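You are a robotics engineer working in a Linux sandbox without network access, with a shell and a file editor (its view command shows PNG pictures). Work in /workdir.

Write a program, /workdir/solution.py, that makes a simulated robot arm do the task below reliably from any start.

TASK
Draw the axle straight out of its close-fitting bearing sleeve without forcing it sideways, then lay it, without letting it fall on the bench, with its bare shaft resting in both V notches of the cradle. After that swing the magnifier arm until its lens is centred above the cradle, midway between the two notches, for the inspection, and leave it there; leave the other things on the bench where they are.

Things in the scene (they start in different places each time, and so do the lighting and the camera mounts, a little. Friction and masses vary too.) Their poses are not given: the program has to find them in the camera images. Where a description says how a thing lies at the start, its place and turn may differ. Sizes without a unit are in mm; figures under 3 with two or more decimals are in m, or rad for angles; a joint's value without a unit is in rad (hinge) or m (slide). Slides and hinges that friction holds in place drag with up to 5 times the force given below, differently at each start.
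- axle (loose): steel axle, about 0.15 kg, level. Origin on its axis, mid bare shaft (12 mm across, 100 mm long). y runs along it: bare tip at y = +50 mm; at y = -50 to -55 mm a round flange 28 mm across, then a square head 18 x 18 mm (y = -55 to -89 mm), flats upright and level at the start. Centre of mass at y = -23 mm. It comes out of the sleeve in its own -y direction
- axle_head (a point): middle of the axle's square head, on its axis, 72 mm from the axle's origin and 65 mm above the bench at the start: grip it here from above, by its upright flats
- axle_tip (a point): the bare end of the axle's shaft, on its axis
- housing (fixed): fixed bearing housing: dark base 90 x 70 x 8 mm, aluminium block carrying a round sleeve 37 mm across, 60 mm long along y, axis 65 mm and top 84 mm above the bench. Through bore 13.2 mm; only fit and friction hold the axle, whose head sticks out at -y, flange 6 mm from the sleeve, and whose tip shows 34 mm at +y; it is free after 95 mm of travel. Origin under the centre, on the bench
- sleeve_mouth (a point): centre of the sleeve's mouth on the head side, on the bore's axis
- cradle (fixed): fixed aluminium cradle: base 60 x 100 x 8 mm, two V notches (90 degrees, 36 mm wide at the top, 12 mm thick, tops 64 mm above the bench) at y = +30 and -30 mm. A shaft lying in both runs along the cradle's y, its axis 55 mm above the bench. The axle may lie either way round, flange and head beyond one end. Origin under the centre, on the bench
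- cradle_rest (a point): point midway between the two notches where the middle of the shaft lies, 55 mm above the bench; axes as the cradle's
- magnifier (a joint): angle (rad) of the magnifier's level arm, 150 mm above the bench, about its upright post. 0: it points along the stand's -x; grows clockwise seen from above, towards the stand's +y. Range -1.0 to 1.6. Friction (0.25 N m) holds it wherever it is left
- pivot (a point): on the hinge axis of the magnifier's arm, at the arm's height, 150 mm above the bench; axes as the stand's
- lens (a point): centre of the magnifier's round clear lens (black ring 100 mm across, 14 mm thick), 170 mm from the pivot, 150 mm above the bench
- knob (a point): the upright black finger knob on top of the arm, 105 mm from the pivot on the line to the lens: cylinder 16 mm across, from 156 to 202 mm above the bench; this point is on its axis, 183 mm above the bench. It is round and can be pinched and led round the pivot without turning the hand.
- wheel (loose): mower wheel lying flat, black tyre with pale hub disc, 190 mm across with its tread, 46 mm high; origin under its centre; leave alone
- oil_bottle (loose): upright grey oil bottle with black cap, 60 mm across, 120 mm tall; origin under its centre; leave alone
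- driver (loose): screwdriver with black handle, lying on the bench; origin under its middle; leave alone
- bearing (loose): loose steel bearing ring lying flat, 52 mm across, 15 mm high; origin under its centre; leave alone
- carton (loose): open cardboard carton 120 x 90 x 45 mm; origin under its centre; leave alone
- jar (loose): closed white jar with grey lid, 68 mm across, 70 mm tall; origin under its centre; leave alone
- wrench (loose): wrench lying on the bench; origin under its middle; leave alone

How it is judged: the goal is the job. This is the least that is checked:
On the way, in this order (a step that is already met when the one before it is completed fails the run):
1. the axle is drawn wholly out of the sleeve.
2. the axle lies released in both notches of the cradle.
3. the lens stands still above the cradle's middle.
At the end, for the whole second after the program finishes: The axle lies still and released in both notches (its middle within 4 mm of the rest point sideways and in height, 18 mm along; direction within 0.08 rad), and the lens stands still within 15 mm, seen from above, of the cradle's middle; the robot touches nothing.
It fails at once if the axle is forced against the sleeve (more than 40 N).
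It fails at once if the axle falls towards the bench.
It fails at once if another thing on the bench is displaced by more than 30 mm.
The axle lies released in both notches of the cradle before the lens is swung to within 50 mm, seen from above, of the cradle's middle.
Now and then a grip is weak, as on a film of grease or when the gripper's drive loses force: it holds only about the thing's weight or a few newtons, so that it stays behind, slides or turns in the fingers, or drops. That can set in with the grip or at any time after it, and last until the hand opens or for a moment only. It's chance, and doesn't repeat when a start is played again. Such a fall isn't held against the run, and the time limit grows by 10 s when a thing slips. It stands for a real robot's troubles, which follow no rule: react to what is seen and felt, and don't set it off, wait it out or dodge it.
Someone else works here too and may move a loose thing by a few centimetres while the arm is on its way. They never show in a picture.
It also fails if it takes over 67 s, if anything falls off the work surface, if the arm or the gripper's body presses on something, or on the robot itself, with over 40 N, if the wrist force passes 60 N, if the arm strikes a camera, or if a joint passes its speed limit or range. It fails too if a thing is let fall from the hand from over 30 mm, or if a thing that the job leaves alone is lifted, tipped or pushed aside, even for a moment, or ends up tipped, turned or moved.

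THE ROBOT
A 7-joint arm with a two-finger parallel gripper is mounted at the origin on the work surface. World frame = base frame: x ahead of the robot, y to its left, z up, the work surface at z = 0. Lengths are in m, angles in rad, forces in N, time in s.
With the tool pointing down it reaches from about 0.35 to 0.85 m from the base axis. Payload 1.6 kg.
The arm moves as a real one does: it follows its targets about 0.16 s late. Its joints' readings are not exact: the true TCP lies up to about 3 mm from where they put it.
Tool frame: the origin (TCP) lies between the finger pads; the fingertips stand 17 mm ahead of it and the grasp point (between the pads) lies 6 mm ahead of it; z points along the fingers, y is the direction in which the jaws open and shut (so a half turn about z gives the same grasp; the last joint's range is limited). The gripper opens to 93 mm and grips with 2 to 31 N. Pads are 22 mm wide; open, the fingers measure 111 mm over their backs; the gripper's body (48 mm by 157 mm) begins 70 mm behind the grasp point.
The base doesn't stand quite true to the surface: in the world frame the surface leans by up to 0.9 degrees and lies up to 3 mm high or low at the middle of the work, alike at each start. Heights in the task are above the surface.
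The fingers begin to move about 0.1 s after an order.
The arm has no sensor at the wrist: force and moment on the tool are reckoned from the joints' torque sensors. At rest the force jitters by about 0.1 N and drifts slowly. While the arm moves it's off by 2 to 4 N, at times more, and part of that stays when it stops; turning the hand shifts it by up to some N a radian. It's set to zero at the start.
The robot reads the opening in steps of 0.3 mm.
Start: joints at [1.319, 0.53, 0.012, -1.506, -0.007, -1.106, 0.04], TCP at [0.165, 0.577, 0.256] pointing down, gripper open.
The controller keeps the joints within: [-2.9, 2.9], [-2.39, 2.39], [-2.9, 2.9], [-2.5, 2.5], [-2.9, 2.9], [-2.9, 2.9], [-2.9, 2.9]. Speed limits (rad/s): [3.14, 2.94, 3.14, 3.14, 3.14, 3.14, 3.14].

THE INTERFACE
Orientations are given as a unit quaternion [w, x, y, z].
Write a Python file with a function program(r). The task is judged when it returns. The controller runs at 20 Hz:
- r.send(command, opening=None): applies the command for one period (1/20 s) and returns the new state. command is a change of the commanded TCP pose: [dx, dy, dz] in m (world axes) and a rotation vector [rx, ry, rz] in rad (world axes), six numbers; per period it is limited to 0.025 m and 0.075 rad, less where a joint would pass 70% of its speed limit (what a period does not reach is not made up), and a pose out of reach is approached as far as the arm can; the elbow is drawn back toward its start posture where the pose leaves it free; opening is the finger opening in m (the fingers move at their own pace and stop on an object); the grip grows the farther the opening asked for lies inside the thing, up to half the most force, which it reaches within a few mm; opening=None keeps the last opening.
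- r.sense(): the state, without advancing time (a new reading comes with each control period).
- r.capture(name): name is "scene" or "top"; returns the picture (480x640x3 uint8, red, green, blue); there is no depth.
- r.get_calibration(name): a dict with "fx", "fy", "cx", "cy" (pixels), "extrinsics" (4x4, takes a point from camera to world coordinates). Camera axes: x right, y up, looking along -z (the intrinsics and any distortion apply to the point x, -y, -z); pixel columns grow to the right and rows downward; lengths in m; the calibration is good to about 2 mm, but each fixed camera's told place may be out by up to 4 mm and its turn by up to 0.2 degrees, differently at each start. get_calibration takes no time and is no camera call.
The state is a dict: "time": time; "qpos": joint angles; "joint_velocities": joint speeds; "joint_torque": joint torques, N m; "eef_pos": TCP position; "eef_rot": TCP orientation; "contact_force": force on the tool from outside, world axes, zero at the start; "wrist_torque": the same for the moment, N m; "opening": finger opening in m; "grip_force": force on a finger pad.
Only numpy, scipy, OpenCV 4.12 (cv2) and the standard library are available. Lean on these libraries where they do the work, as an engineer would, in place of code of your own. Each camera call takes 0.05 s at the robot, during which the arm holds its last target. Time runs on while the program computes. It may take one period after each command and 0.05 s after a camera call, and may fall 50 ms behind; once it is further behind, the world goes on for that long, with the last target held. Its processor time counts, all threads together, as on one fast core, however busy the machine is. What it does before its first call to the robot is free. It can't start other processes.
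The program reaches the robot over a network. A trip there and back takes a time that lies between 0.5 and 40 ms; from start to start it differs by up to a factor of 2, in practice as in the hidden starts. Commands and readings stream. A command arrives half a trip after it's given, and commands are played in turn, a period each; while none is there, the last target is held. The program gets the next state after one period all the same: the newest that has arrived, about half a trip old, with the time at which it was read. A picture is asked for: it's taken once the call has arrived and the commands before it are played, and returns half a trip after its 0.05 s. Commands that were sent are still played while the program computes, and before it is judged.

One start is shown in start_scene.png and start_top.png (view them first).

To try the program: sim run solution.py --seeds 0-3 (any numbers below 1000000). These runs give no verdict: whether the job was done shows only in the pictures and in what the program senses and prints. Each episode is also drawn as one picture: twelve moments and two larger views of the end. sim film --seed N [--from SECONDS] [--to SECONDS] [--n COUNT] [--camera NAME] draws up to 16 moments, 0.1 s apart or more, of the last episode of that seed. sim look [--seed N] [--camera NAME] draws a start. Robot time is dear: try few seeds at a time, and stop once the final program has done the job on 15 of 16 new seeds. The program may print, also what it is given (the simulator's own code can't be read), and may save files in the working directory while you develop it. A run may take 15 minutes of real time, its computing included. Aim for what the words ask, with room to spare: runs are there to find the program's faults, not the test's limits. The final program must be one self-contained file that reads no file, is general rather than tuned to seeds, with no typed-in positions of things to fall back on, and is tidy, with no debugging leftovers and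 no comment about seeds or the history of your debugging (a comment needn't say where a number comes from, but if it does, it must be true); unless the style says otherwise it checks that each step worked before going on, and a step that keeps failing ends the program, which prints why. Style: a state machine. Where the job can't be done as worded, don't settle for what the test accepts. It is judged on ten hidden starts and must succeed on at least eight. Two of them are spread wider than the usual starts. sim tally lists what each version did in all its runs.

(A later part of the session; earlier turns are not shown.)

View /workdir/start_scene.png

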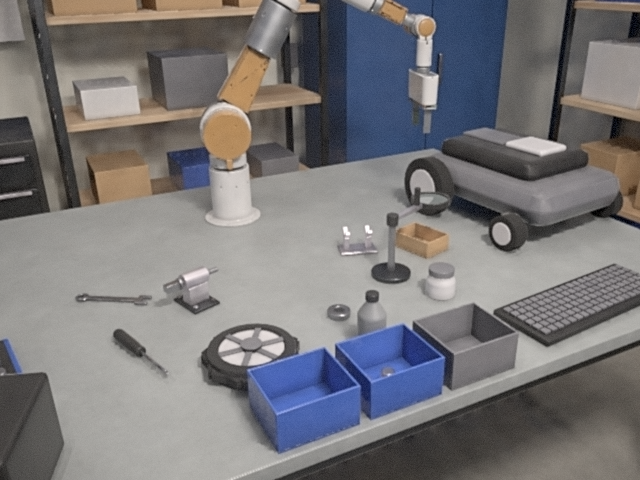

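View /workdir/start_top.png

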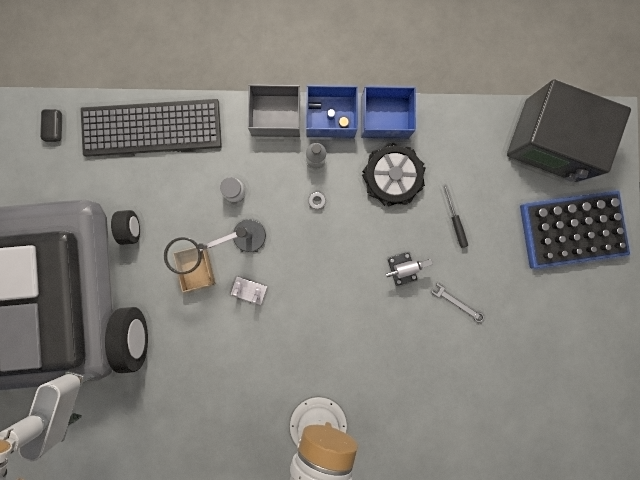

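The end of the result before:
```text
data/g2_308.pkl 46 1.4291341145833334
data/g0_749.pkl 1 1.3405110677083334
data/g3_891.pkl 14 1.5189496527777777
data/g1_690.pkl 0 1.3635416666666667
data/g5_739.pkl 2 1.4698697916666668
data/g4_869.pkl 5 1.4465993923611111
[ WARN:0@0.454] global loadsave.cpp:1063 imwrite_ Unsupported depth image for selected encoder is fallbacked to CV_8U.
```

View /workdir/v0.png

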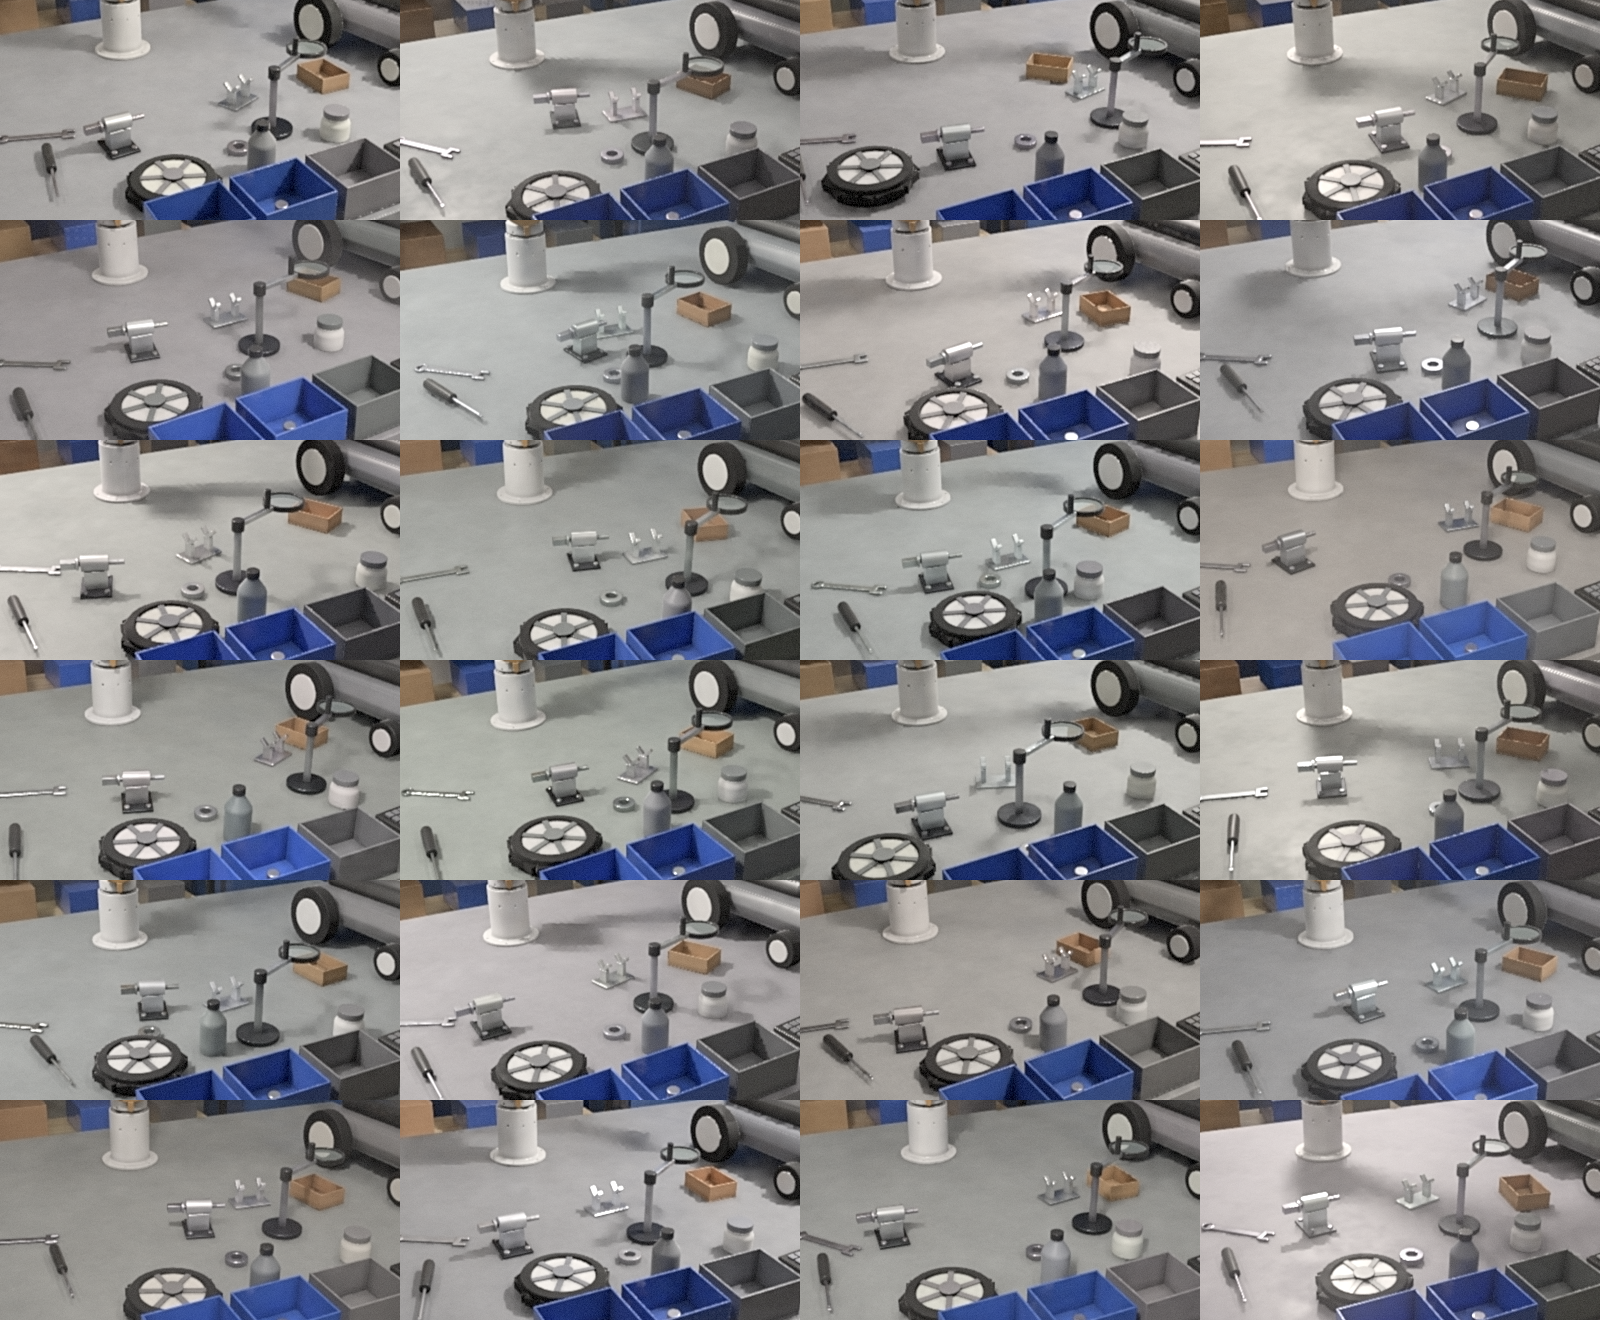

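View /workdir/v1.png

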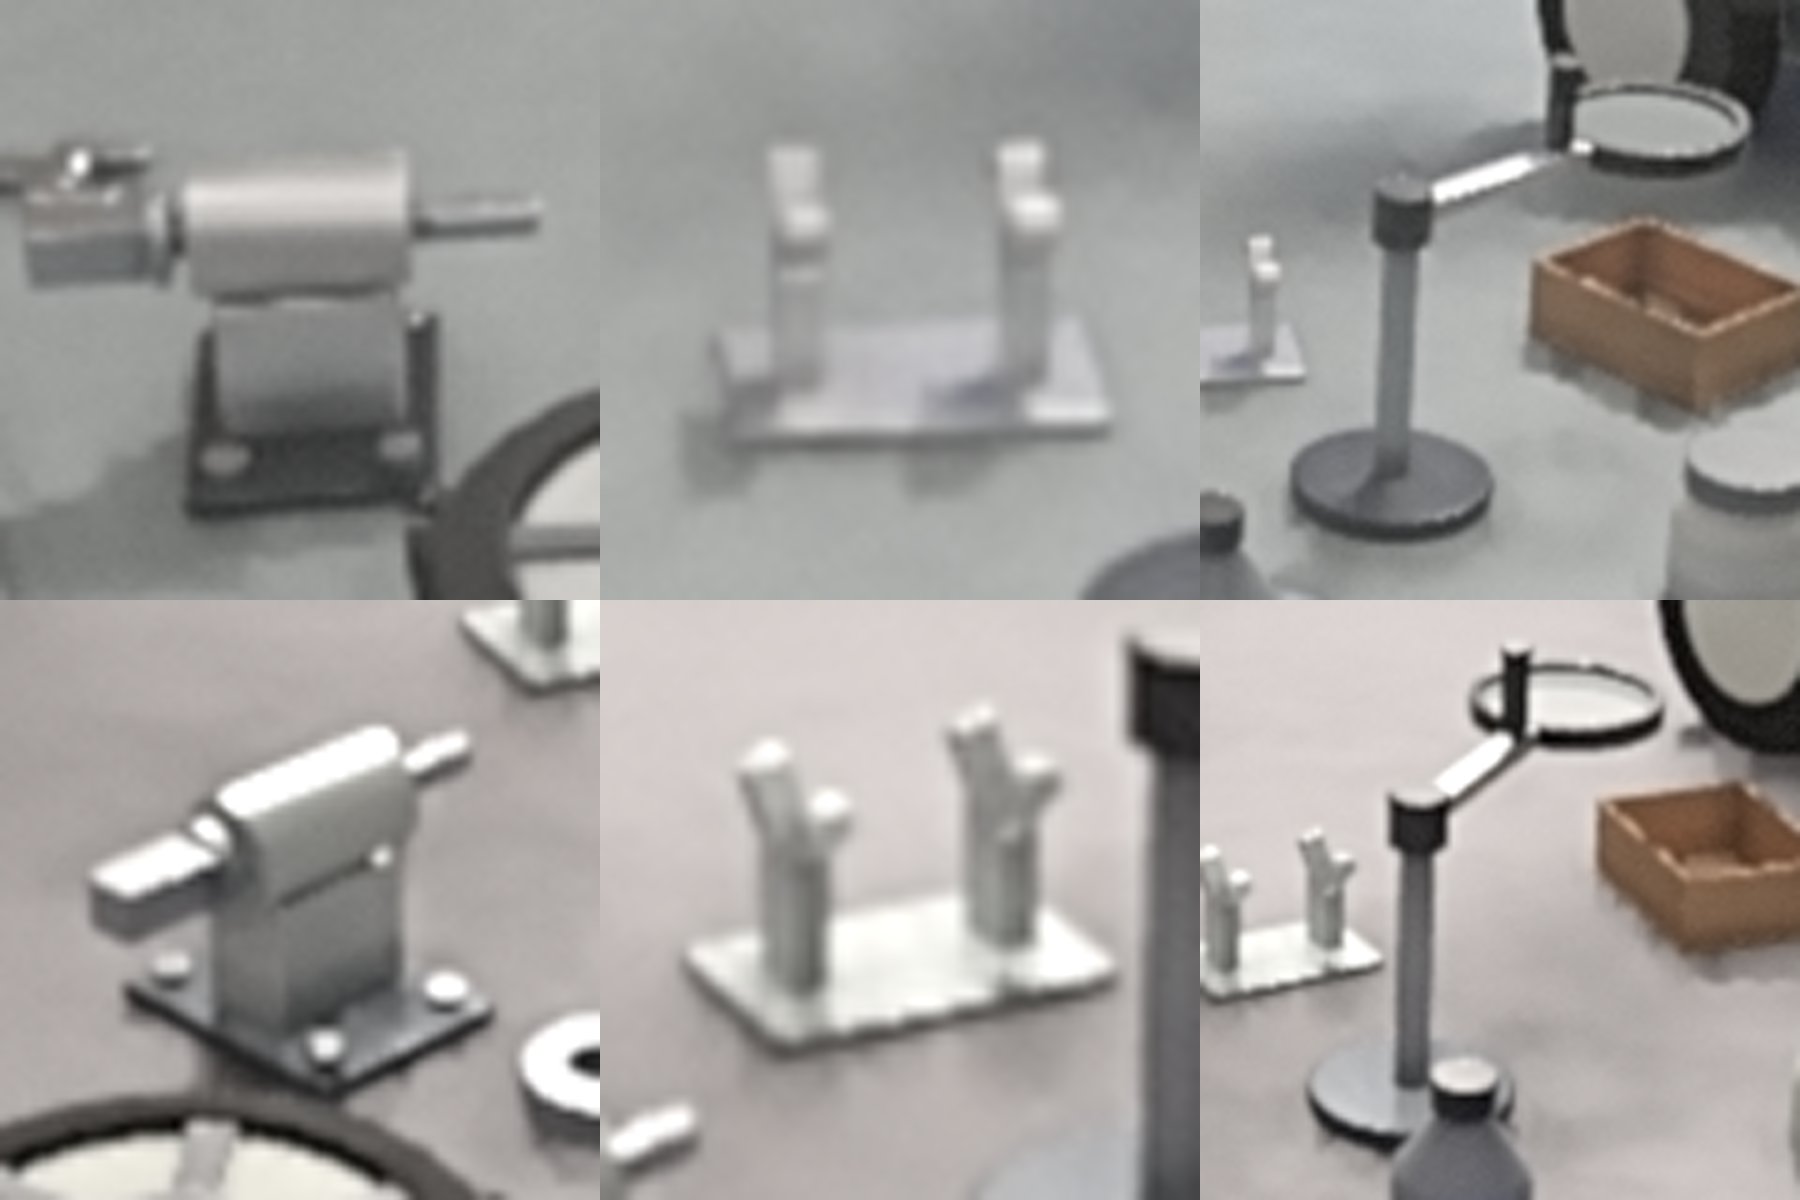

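```bash
cd /workdir; cat > vis.py <<'E'
import cv2
import numpy as np
from scipy.optimize import minimize
from scipy.spatial.transform import Rotation

cv2.setNumThreads(1)

MM = 1e-3
UP = np.array([0.0, 0.0, 1.0])

# The bench's surface in the base frame: z = BENCH @ (x, y, 1).
BENCH = np.array([0.0, 0.0, 0.0])
BENCH_TILT = Rotation.from_rotvec([BENCH[1], -BENCH[0], 0.0]).as_matrix()


# ---------------------------------------------------------------- geometry

def unit(v):
    return v / np.linalg.norm(v)


def wrap(angle, period=2 * np.pi):
    return (angle + period / 2) % period - period / 2


def rot_x(a):
    c, s = np.cos(a), np.sin(a)
    return np.array([[1, 0, 0], [0, c, -s], [0, s, c]])


def rot_y(a):
    c, s = np.cos(a), np.sin(a)
    return np.array([[c, 0, s], [0, 1, 0], [-s, 0, c]])


def rot_z(a):
    c, s = np.cos(a), np.sin(a)
    return np.array([[c, -s, 0], [s, c, 0], [0, 0, 1]])


def above_bench(xy, height):
    return np.array([xy[0], xy[1], BENCH @ (xy[0], xy[1], 1.0) + height])


def height_of(point):
    return point[2] - above_bench(point, 0.0)[2]


class Pose:
    def __init__(self, pos, rot):
        self.pos, self.rot = np.asarray(pos, float), rot

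    @staticmethod
    def on_bench(x, y, yaw):
        return Pose(above_bench((x, y), 0.0), BENCH_TILT @ rot_z(yaw))

    def __matmul__(self, other):
        return Pose(self.pos + self.rot @ other.pos, self.rot @ other.rot)

    def inverse(self):
        return Pose(-self.pos @ self.rot, self.rot.T)

    def to_world(self, points):
        return np.asarray(points) @ self.rot.T + self.pos

    def to_local(self, points):
        return (points - self.pos) @ self.rot

    @property
    def yaw(self):
        """Heading of the y axis, from the world's y."""
        return np.arctan2(-self.rot[0, 1], self.rot[1, 1])


# ---------------------------------------------------------------- shape models (sizes in mm)

EDGE_PIECE = 10 * MM


class Box:
    def __init__(self, centre, size, rot=np.eye(3)):
        self.pose = Pose(np.array(centre) * MM, rot)
        self.half = np.array(size) * MM / 2

    def contains(self, p):
        return (np.abs(p) < self.half - 0.3 * MM).all(-1)

    def edges(self, eye):
        for i, j, k in ((0, 1, 2), (1, 2, 0), (2, 0, 1)):
            for sj, sk in ((1, 1), (1, -1), (-1, 1), (-1, -1)):
                if sj * eye[j] > self.half[j] or sk * eye[k] > self.half[k]:
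                    ends = np.empty((2, 3))
                    ends[:, i], ends[:, j], ends[:, k] = (-1, 1), sj, sk
                    yield ends * self.half


class Cylinder:
    def __init__(self, centre, diameter, length, rot=np.eye(3)):
        self.pose = Pose(np.array(centre) * MM, rot)
        self.radius, self.half = diameter * MM / 2, length * MM / 2

    def contains(self, p):
        return ((np.hypot(p[..., 0], p[..., 1]) < self.radius - 0.7 * MM)
                & (np.abs(p[..., 2]) < self.half - 0.3 * MM))

    def rim(self, angle, z):
        return [self.radius * np.cos(angle), self.radius * np.sin(angle), z]

    def edges(self, eye):
        angles = np.linspace(0, 2 * np.pi, max(9, int(2 * np.pi * self.radius / EDGE_PIECE) + 2))
        for z in (-self.half, self.half):
            for a, b in zip(angles, angles[1:]):
                yield np.array([self.rim(a, z), self.rim(b, z)])
        distance = np.hypot(eye[0], eye[1])
        if distance > self.radius:
            for side in (-1, 1):
                a = np.arctan2(eye[1], eye[0]) + side * np.arccos(self.radius / distance)
                yield np.array([self.rim(a, -self.half), self.rim(a, self.half)])


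def visible_edges(model, eye):
    """Short edge pieces (n, 2 ends, xyz) of a list of solids that can be seen from eye."""
    pieces = []
    for solid in model:
        for ends in solid.edges(solid.pose.to_local(eye)):
            a, b = solid.pose.to_world(ends)
            count = max(1, round(np.linalg.norm(b - a) / EDGE_PIECE))
            knots = a + np.outer(np.arange(count + 1) / count, b - a)
            pieces += zip(knots, knots[1:])
    pieces = np.array(pieces)
    middles = pieces.mean(1)
    sight = (eye - middles) / np.linalg.norm(eye - middles, axis=1, keepdims=True)
    rays = middles[:, None] + sight[:, None] * np.geomspace(1.5 * MM, 0.12, 24)[:, None]
    hidden = np.any([s.contains(s.pose.to_local(rays)).any(1) for s in model], axis=0)
    return pieces[~hidden]


ALONG_Y = rot_x(np.pi / 2)


def axle_model(y=0, z=0):
    return [Cylinder((0, y, z), 12, 100, ALONG_Y),
            Cylinder((0, y - 52.5, z), 28, 5, ALONG_Y),
            Box((0, y - 72, z), (18, 34, 18))]


HOUSING = [Box((0, 0, 4), (90, 70, 8)),
           Box((0, 0, 29), (34, 50, 42)),
           Cylinder((0, 0, 65), 37, 60, ALONG_Y),
           *(Cylinder((x, y, 9.5), 11, 3) for x in (-34, 34) for y in (-24, 24))]
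CRADLE = [Box((0, 0, 4), (60, 100, 8)),
          *(Box((0, y, 26), (24, 12, 36)) for y in (-30, 30)),
          *(Box((s * 11.5, y, 52.5), (26, 12, 7), rot_y(-s * np.pi / 4))
            for y in (-30, 30) for s in (-1, 1))]
# The magnifier's frame lies under the pivot, with y along the arm.
MAGNIFIER = [Cylinder((0, 0, 6), 100, 12),
             Cylinder((0, 0, 75), 18, 126),
             Cylinder((0, 0, 150), 28, 26),
             Box((0, 67, 150), (14, 106, 10)),
             Cylinder((0, 105, 179), 16, 46),
             Cylinder((0, 170, 150), 100, 14),
             Cylinder((0, 170, 156), 86, 2)]


# ---------------------------------------------------------------- vision

class View:
    """A picture's colour gradients, with the camera that took it."""

    def __init__(self, picture, calibration):
        extrinsics = np.asarray(calibration["extrinsics"])
        self.eye = extrinsics[:3, 3].copy()
        intrinsics = np.array([[calibration["fx"], 0, calibration["cx"]],
                               [0, calibration["fy"], calibration["cy"]], [0, 0, 1]])
        self.matrix = intrinsics @ np.diag([1.0, -1.0, -1.0]) @ extrinsics[:3, :3].T
        # Metal often differs from the bench by tint alone, so chroma counts extra.
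        image = cv2.cvtColor(np.float32(picture), cv2.COLOR_RGB2YCrCb) * np.float32([1, 3, 3])
        self.gx = cv2.Scharr(image, cv2.CV_32F, 1, 0, scale=1 / 32)
        self.gy = cv2.Scharr(image, cv2.CV_32F, 0, 1, scale=1 / 32)

    def project(self, points):
        p = (points - self.eye) @ self.matrix.T
        return p[..., :2] / p[..., 2:]

    def support(self, pieces, shift=(0.0, 0.0)):
        """How well the picture bears out these edge pieces, from 0 to about 1."""
        ends = self.project(pieces) + shift
        run = ends[:, 1] - ends[:, 0]
        length = np.hypot(run[:, 0], run[:, 1]) + 1e-9
        samples = np.float32(ends[:, :1] + run[:, None] * np.array([[1 / 6], [0.5], [5 / 6]]))
        gx, gy = (cv2.remap(g, samples, None, cv2.INTER_CUBIC).sum(1) / 3
                  for g in (self.gx, self.gy))
        across = np.linalg.norm(gx * run[:, 1:] - gy * run[:, :1], axis=1) / length
        return length @ np.log1p(across / 6) / length.sum() / 2

    def search(self, model, count, turn=2 * np.pi):
        """The likeliest (x, y, yaw) of a model anywhere on the bench within reach."""
        cell, corner, size, margin = 3 * MM, np.array([0.18, -0.6]), (400, 240), 80
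        xx, xy, yy = (cv2.transform(a * b, np.ones((1, 3))) for a, b in
                      ((self.gx, self.gx), (self.gx, self.gy), (self.gy, self.gy)))
        energy = xx + yy + 25
        cos2, sin2 = (cv2.GaussianBlur(m / energy, (0, 0), 0.7) for m in (yy - xx, -2 * xy))
        layers = {}

        def layer(level, direction):
            """Edges of one direction, mapped on to a level plane above the bench."""
            if (level, direction) not in layers:
                origin = above_bench(corner - margin * cell, level * 0.01)
                plane = np.column_stack([BENCH_TILT[:, 1] * cell, BENCH_TILT[:, 0] * cell,
                                         origin - self.eye])
                a = direction * np.pi / 4
                layers[level, direction] = cv2.warpPerspective(
                    cv2.addWeighted(cos2, np.cos(a), sin2, np.sin(a), 0), self.matrix @ plane,
                    (size[0] + 2 * margin, size[1] + 2 * margin),
                    flags=cv2.INTER_LINEAR | cv2.WARP_INVERSE_MAP)
            return layers[level, direction]

        pieces = visible_edges(model, 10 * UP)
        pieces = pieces[np.linalg.norm(pieces[:, 1, :2] - pieces[:, 0, :2], axis=1) > 4 * MM]
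        centre = pieces.mean((0, 1)) * (1, 1, 0)
        best = np.full(size[::-1], -np.inf, np.float32)
        best_yaw = np.zeros_like(best)
        for yaw in np.arange(-turn / 2, turn / 2, np.radians(5)):
            turned = (pieces - centre) @ rot_z(yaw).T
            run = np.diff(self.project(turned + self.eye * (1, 1, 0)), axis=1)[:, 0]
            directions = np.rint(np.arctan2(run[:, 1], run[:, 0]) / (np.pi / 8)).astype(int) % 8
            cells = np.rint(turned.mean(1) / (cell, cell, 0.01)).astype(int) + (margin, margin, 0)
            total = np.zeros_like(best)
            for (i, j, level), direction in zip(cells.tolist(), directions.tolist()):
                total += layer(level, direction)[i:i + size[1], j:j + size[0]]
            best_yaw[total > best] = yaw
            np.maximum(best, total, out=best)
        found = []
        for _ in range(count):
            j, i = cv2.minMaxLoc(best)[3]
            yaw = float(best_yaw[i, j])
            found.append((*(corner + cell * np.array([i, j]) - (rot_z(yaw) @ centre)[:2]), yaw))
            cv2.circle(best, (j, i), 5, -1e9, -1)
        return found


def maximise(score, start, steps):
    """Local maximum of score near start; steps gives each parameter's scale."""
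    start, steps, n = np.asarray(start, float), np.asarray(steps), len(start)
    result = minimize(lambda u: -score(start + u * steps), np.zeros(n), method="Nelder-Mead",
                      options={"initial_simplex": np.vstack([np.zeros(n), np.eye(n)]),
                               "xatol": 0.03, "fatol": 1e-3, "maxfev": 60 * n})
    return start + result.x * steps, -result.fun


def outline(model, view, pose):
    return visible_edges(model, pose.to_local(view.eye))


def fit_fixture(model, top, side, guess):
    """Fit a thing that stands on the bench to both views.

    The cameras disagree by some millimetres, so the side view may shift by some pixels.
    Returns the support, the pose and that shift.
    """
    pose = Pose.on_bench(*guess)
    top_edges, side_edges = outline(model, top, pose), outline(model, side, pose)
    steps = [2 * MM, 2 * MM, 0.03]
    guess, _ = maximise(lambda p: top.support(Pose.on_bench(*p).to_world(top_edges)), guess, steps)
    placed = Pose.on_bench(*guess).to_world(side_edges)
    shift = max(((u, v) for u in range(-5, 6) for v in range(-5, 6)),
                key=lambda s: side.support(placed, s))

    def score(p):
        at = Pose.on_bench(*p[:3])
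        return (top.support(at.to_world(top_edges))
                + side.support(at.to_world(side_edges), p[3:])) / 2

    p, support = maximise(score, [*guess, *shift], [MM, MM, 0.02, 0.5, 0.5])
    return support, Pose.on_bench(*p[:3]), p[3:]
E
cat > tv.py <<'E'
from vis import *
import pickle,glob,time,sys
def draw(im,view,model,pose,shift=(0,0),S=300):
    e=view.project(pose.to_world(outline(model,view,pose)))+shift
    lo,hi=e.min((0,1)),e.max((0,1));c=(lo+hi)/2;k=S/((hi-lo).max()+14)
    M=np.array([[k,0,S/2-k*c[0]],[0,k,S/2-k*c[1]]])
    o=cv2.warpAffine(np.uint8(im)[...,::-1].copy(),M,(S,S),flags=cv2.INTER_CUBIC)
    for a,b in np.int32((e*k+M[:,2])*16): cv2.line(o,tuple(a),tuple(b),(0,0,255),1,cv2.LINE_AA,4)
    return o
if __name__=='__main__':
  rows=[]
  for f in sorted(glob.glob('data/s*.pkl')):
    d=pickle.load(open(f,'rb'));im={n:np.mean(d[n],0) for n in('top','scene')}
    top,side=[View(im[n],d['cal'][n]) for n in('top','scene')];row=[]
    for nm,m,turn in(('H',HOUSING+axle_model(14,65),2*np.pi),('C',CRADLE,np.pi),('M',MAGNIFIER,2*np.pi)):
        t=time.process_time();c=top.search(m,4,turn);t1=time.process_time()
        fs=[fit_fixture(m,top,side,g) for g in c];s,p,sh=max(fs,key=lambda x:x[0])
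        print(f,nm,np.round([x[0] for x in fs],2),p.pos.round(4),round(p.yaw,3),sh.round(2),'t %.2f %.2f'%(t1-t,time.process_time()-t1), np.linalg.norm(p.pos-last.pos).round(4) if nm=='M' else '')
        last=p
        row+=[draw(im['top'],top,m,p),draw(im['scene'],side,m,p,sh)]
    rows.append(np.hstack(row))
  cv2.imwrite('v.png',np.vstack(rows))
E
OMP_NUM_THREADS=1 python3 tv.py
```

View /workdir/v.png

```text
data/s0.pkl H [0.71 0.48 0.47 0.45] [ 0.6169 -0.2578  0.    ] -0.327 [-1.23 -5.16] t 0.58 0.34 
data/s0.pkl C [0.43 0.68 0.44 0.41] [0.4175 0.1542 0.    ] -0.393 [-1.6  -4.06] t 0.24 0.25 
data/s0.pkl M [0.82 0.45 0.48 0.38] [0.5869 0.1642 0.    ] 0.215 [-1.12 -5.49] t 0.78 0.45 0.1698
data/s1.pkl H [0.79 0.51 0.46 0.4 ] [ 0.5986 -0.085   0.    ] 0.333 [-2.16  1.06] t 0.54 0.32 
data/s1.pkl C [0.76 0.49 0.5  0.71] [0.4125 0.1208 0.    ] -0.038 [-1.78  1.27] t 0.23 0.23 
data/s1.pkl M [0.86 0.48 0.57 0.5 ] [0.5814 0.1038 0.    ] 0.585 [-1.84  0.1 ] t 0.74 0.42 0.1697
data/s14.pkl H [0.69 0.38 0.39 0.44] [ 0.4322 -0.2072  0.    ] 0.255 [-0.52 -0.19] t 0.57 0.33 
data/s14.pkl C [0.44 0.44 0.53 0.37] [0.4135 0.2743 0.    ] -0.093 [-1.77 -1.36] t 0.26 0.24 
data/s14.pkl M [0.72 0.45 0.44 0.42] [0.5746 0.2436 0.    ] 0.459 [-0.46 -1.9 ] t 0.78 0.38 0.164
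data/s2.pkl H [0.77 0.42 0.45 0.42] [ 0.5868 -0.0699  0.    ] -0.272 [-0.1  -2.17] t 0.53 0.34 
data/s2.pkl C [0.4  0.47 0.36 0.59] [0.4693 0.1152 0.    ] 0.014 [-5.   -2.01] t 0.23 0.25 
data/s2.pkl M [0.83 0.4  0.5  0.51] [0.6373 0.0801 0.    ] 0.219 [-0.72 -1.97] t 0.76 0.39 0.1716
data/s46.pkl H [0.77 0.38 0.44 0.32] [ 0.4568 -0.1752  0.    ] 0.098 [ 0.76 -1.63] t 0.57 0.30 
data/s46.pkl C [0.41 0.47 0.39 0.45] [ 0.439 -0.183  0.   ] -1.602 [ 1.09 -1.85] t 0.21 0.19 
data/s46.pkl M [0.86 0.52 0.53 0.51] [0.5952 0.135  0.    ] 0.6 [ 1.09 -2.24] t 0.75 0.36 0.3542
data/s5.pkl H [0.78 0.46 0.44 0.43] [ 0.6215 -0.1307  0.    ] -0.142 [-1.07 -0.98] t 0.48 0.28 
data/s5.pkl C [0.41 0.4  0.45 0.46] [0.2995 0.264  0.    ] 0.865 [-4.38 -1.02] t 0.20 0.20 
data/s5.pkl M [0.79 0.47 0.44 0.5 ] [0.6199 0.2843 0.    ] 0.435 [-1.33 -2.46] t 0.62 0.31 0.321
```

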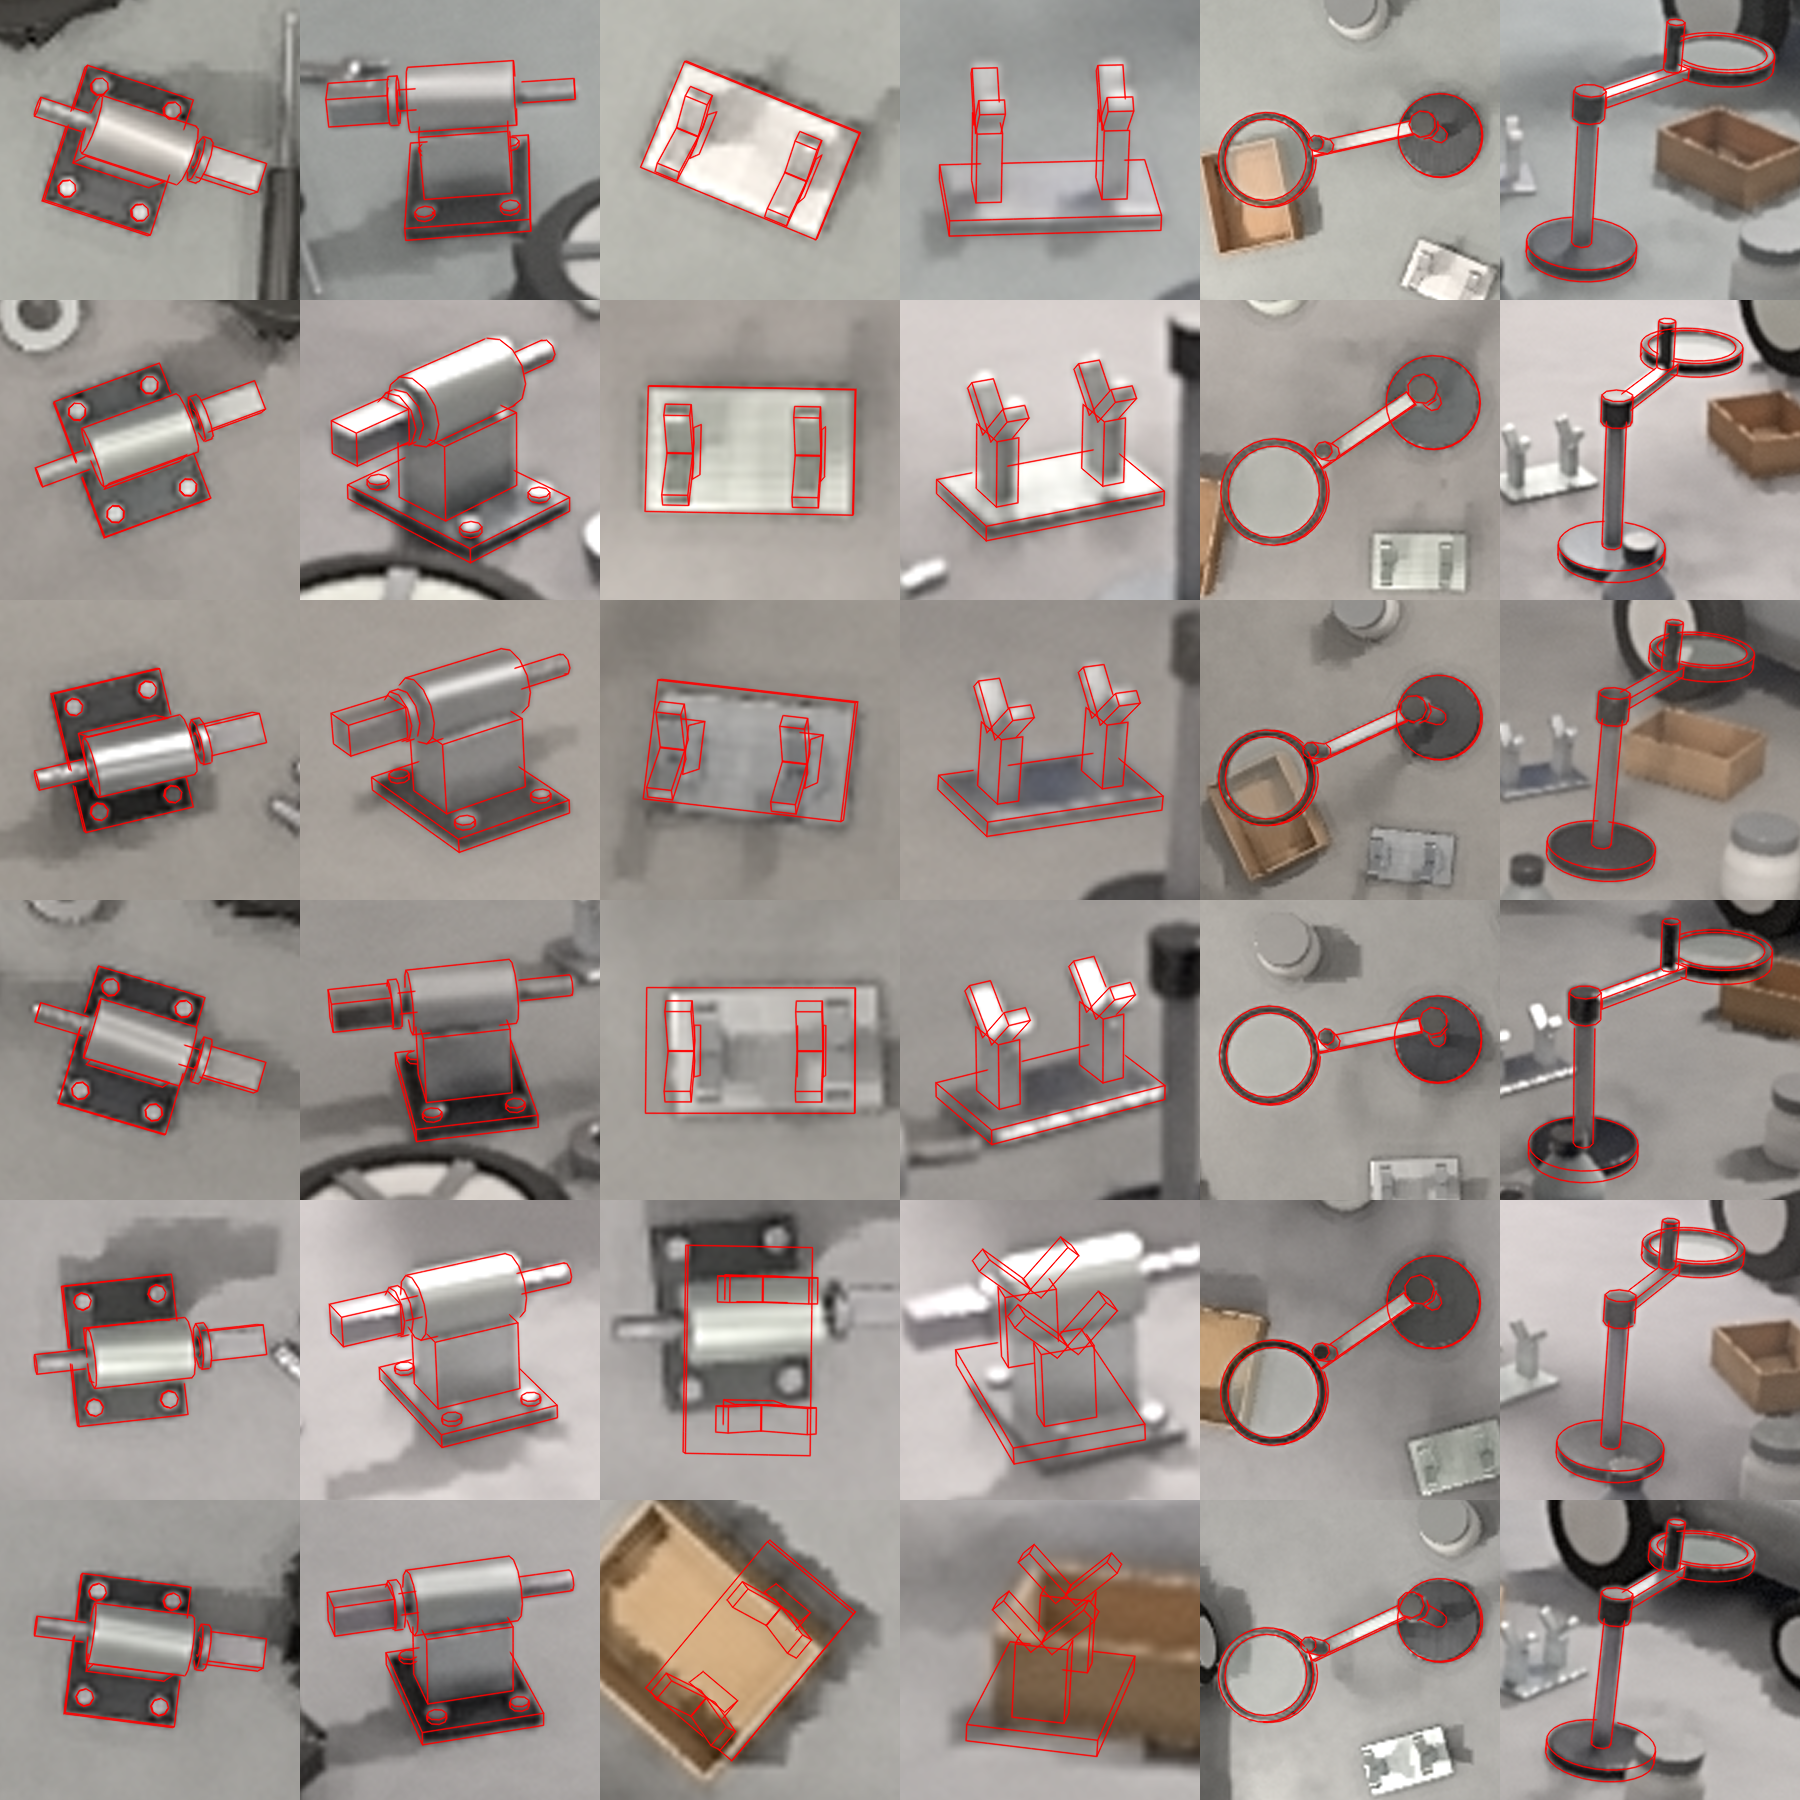

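```bash
cd /workdir; cat > arm0.py <<'E'

import pickle
DT=0.05
def down(yaw): return rot_z(yaw)@np.diag([1.,-1,-1])
class Arm:
    def __init__(s,r):
        s.r=r;s.s=r.sense();s.cmd=s.pose;s.log=[];s.tag=''
    @property
    def pose(s): return Pose(s.s['eef_pos'],Rotation.from_quat(s.s['eef_rot'],scalar_first=True).as_matrix())
    def step(s,t=None,o=None):
        t=t or s.cmd
        s.s=s.r.send(np.r_[t.pos-s.cmd.pos,Rotation.from_matrix(t.rot@s.cmd.rot.T).as_rotvec()],o);s.cmd=t
        s.log.append(dict(s.s,cmd=t.pos,cr=t.rot,tag=s.tag))
    def wait(s,t,o=None):
        for _ in range(round(t/DT)): s.step(o=o)
    def move(s,t,v=.35):
        a=s.cmd;w=Rotation.from_matrix(t.rot@a.rot.T).as_rotvec()
        n=int(max(.5,1.6*np.linalg.norm(t.pos-a.pos)/v,1.6*np.linalg.norm(w)/1.2)/DT)
        for i in range(1,n+1):
            u=(1-np.cos(np.pi*i/n))/2
            s.step(Pose(a.pos+u*(t.pos-a.pos),Rotation.from_rotvec(u*w).as_matrix()@a.rot))
E
cat vis.py arm0.py > e1.py; cat >> e1.py <<'E'
def program(r):
    a=Arm(r);a.step(o=0.0);ims=[]
    a.move(Pose([.42,.25,.28],down(np.pi/2)))
    for k,(x,y,h) in enumerate([(.33,.28,.28),(.42,0,.06),(.38,-.22,.06),(.56,-.1,.28),(.70,.13,.28)]):
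        a.tag='m';a.move(Pose([x,y,a.cmd.pos[2]],down(np.pi/2)));a.move(Pose([x,y,.029],down(np.pi/2)));a.wait(.5)
        ims.append((a.pose.pos,a.pose.rot,r.capture('top'),r.capture('scene')))
        f0=a.s['contact_force'];print('err',a.pose.pos-a.cmd.pos,f0);a.tag='t%d'%k
        while a.s['contact_force'][2]-f0[2]<7 and a.cmd.pos[2]>0: a.step(Pose(a.cmd.pos-UP*.0004,a.cmd.rot))
        a.wait(.3);print(a.pose.pos,a.cmd.pos,a.s['contact_force']-f0)
        a.tag='m';a.move(Pose([x,y,min(h,.13) if k==0 else h],down(np.pi/2)))
    pickle.dump((a.log,ims),open('data/e1.pkl','wb'))
E
sim run e1.py --seeds 0; python3 -c "import matplotlib"
```

```text
seed 0: ran (27.63 s)
  peaks (forces smoothed over 0.04 s; joint_speed as a share of its limit): {'wrist_N': 23.44, 'joint_speed': 0.3}
  printed:
    err [0.00052229 0.00050375 0.0017347 ] [-2.88660229  0.39235646 -0.13818919]
    [0.33014213 0.28024865 0.02019462] [0.33   0.28   0.0182] [-3.33853377 -1.36330842 21.30886062]
    err [0.00111365 0.0007116  0.00217506] [-2.34784427  0.92743926 -0.17780415]
    [4.20123401e-01 1.18456150e-04 1.89624453e-02] [0.42  0.    0.017] [-2.05596882 -0.23775134 23.56715526]
    err [-0.00052696  0.00019674  0.00080866] [-1.48881387 -0.15956708  0.03861978]
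    [ 0.380143   -0.21976919  0.01744226] [ 0.38   -0.22    0.0154] [-2.62140184  3.97328272 20.90237924]
    err [0.00021343 0.00022765 0.0008263 ] [-2.54667697 -1.58448237 -1.3708635 ]
    [ 0.56016127 -0.0997629   0.0187837 ] [ 0.56   -0.1     0.0166] [-3.94835917  5.14490084 20.51465924]
    err [0.0007862  0.00027601 0.00224622] [-2.57765763  1.63545482 -0.22792692]
    [0.70010019 0.13050002 0.02061581] [0.7    0.13   0.0186] [-3.34930118 -0.51085537  8.54069338]
seed 0 drawn, picture: /workdir/pics/film_7_0.png
1 run
Traceback (most recent call last):
  File "<string>", line 1, in <module>
    import matplotlib
ModuleNotFoundError: No module named 'matplotlib'
```

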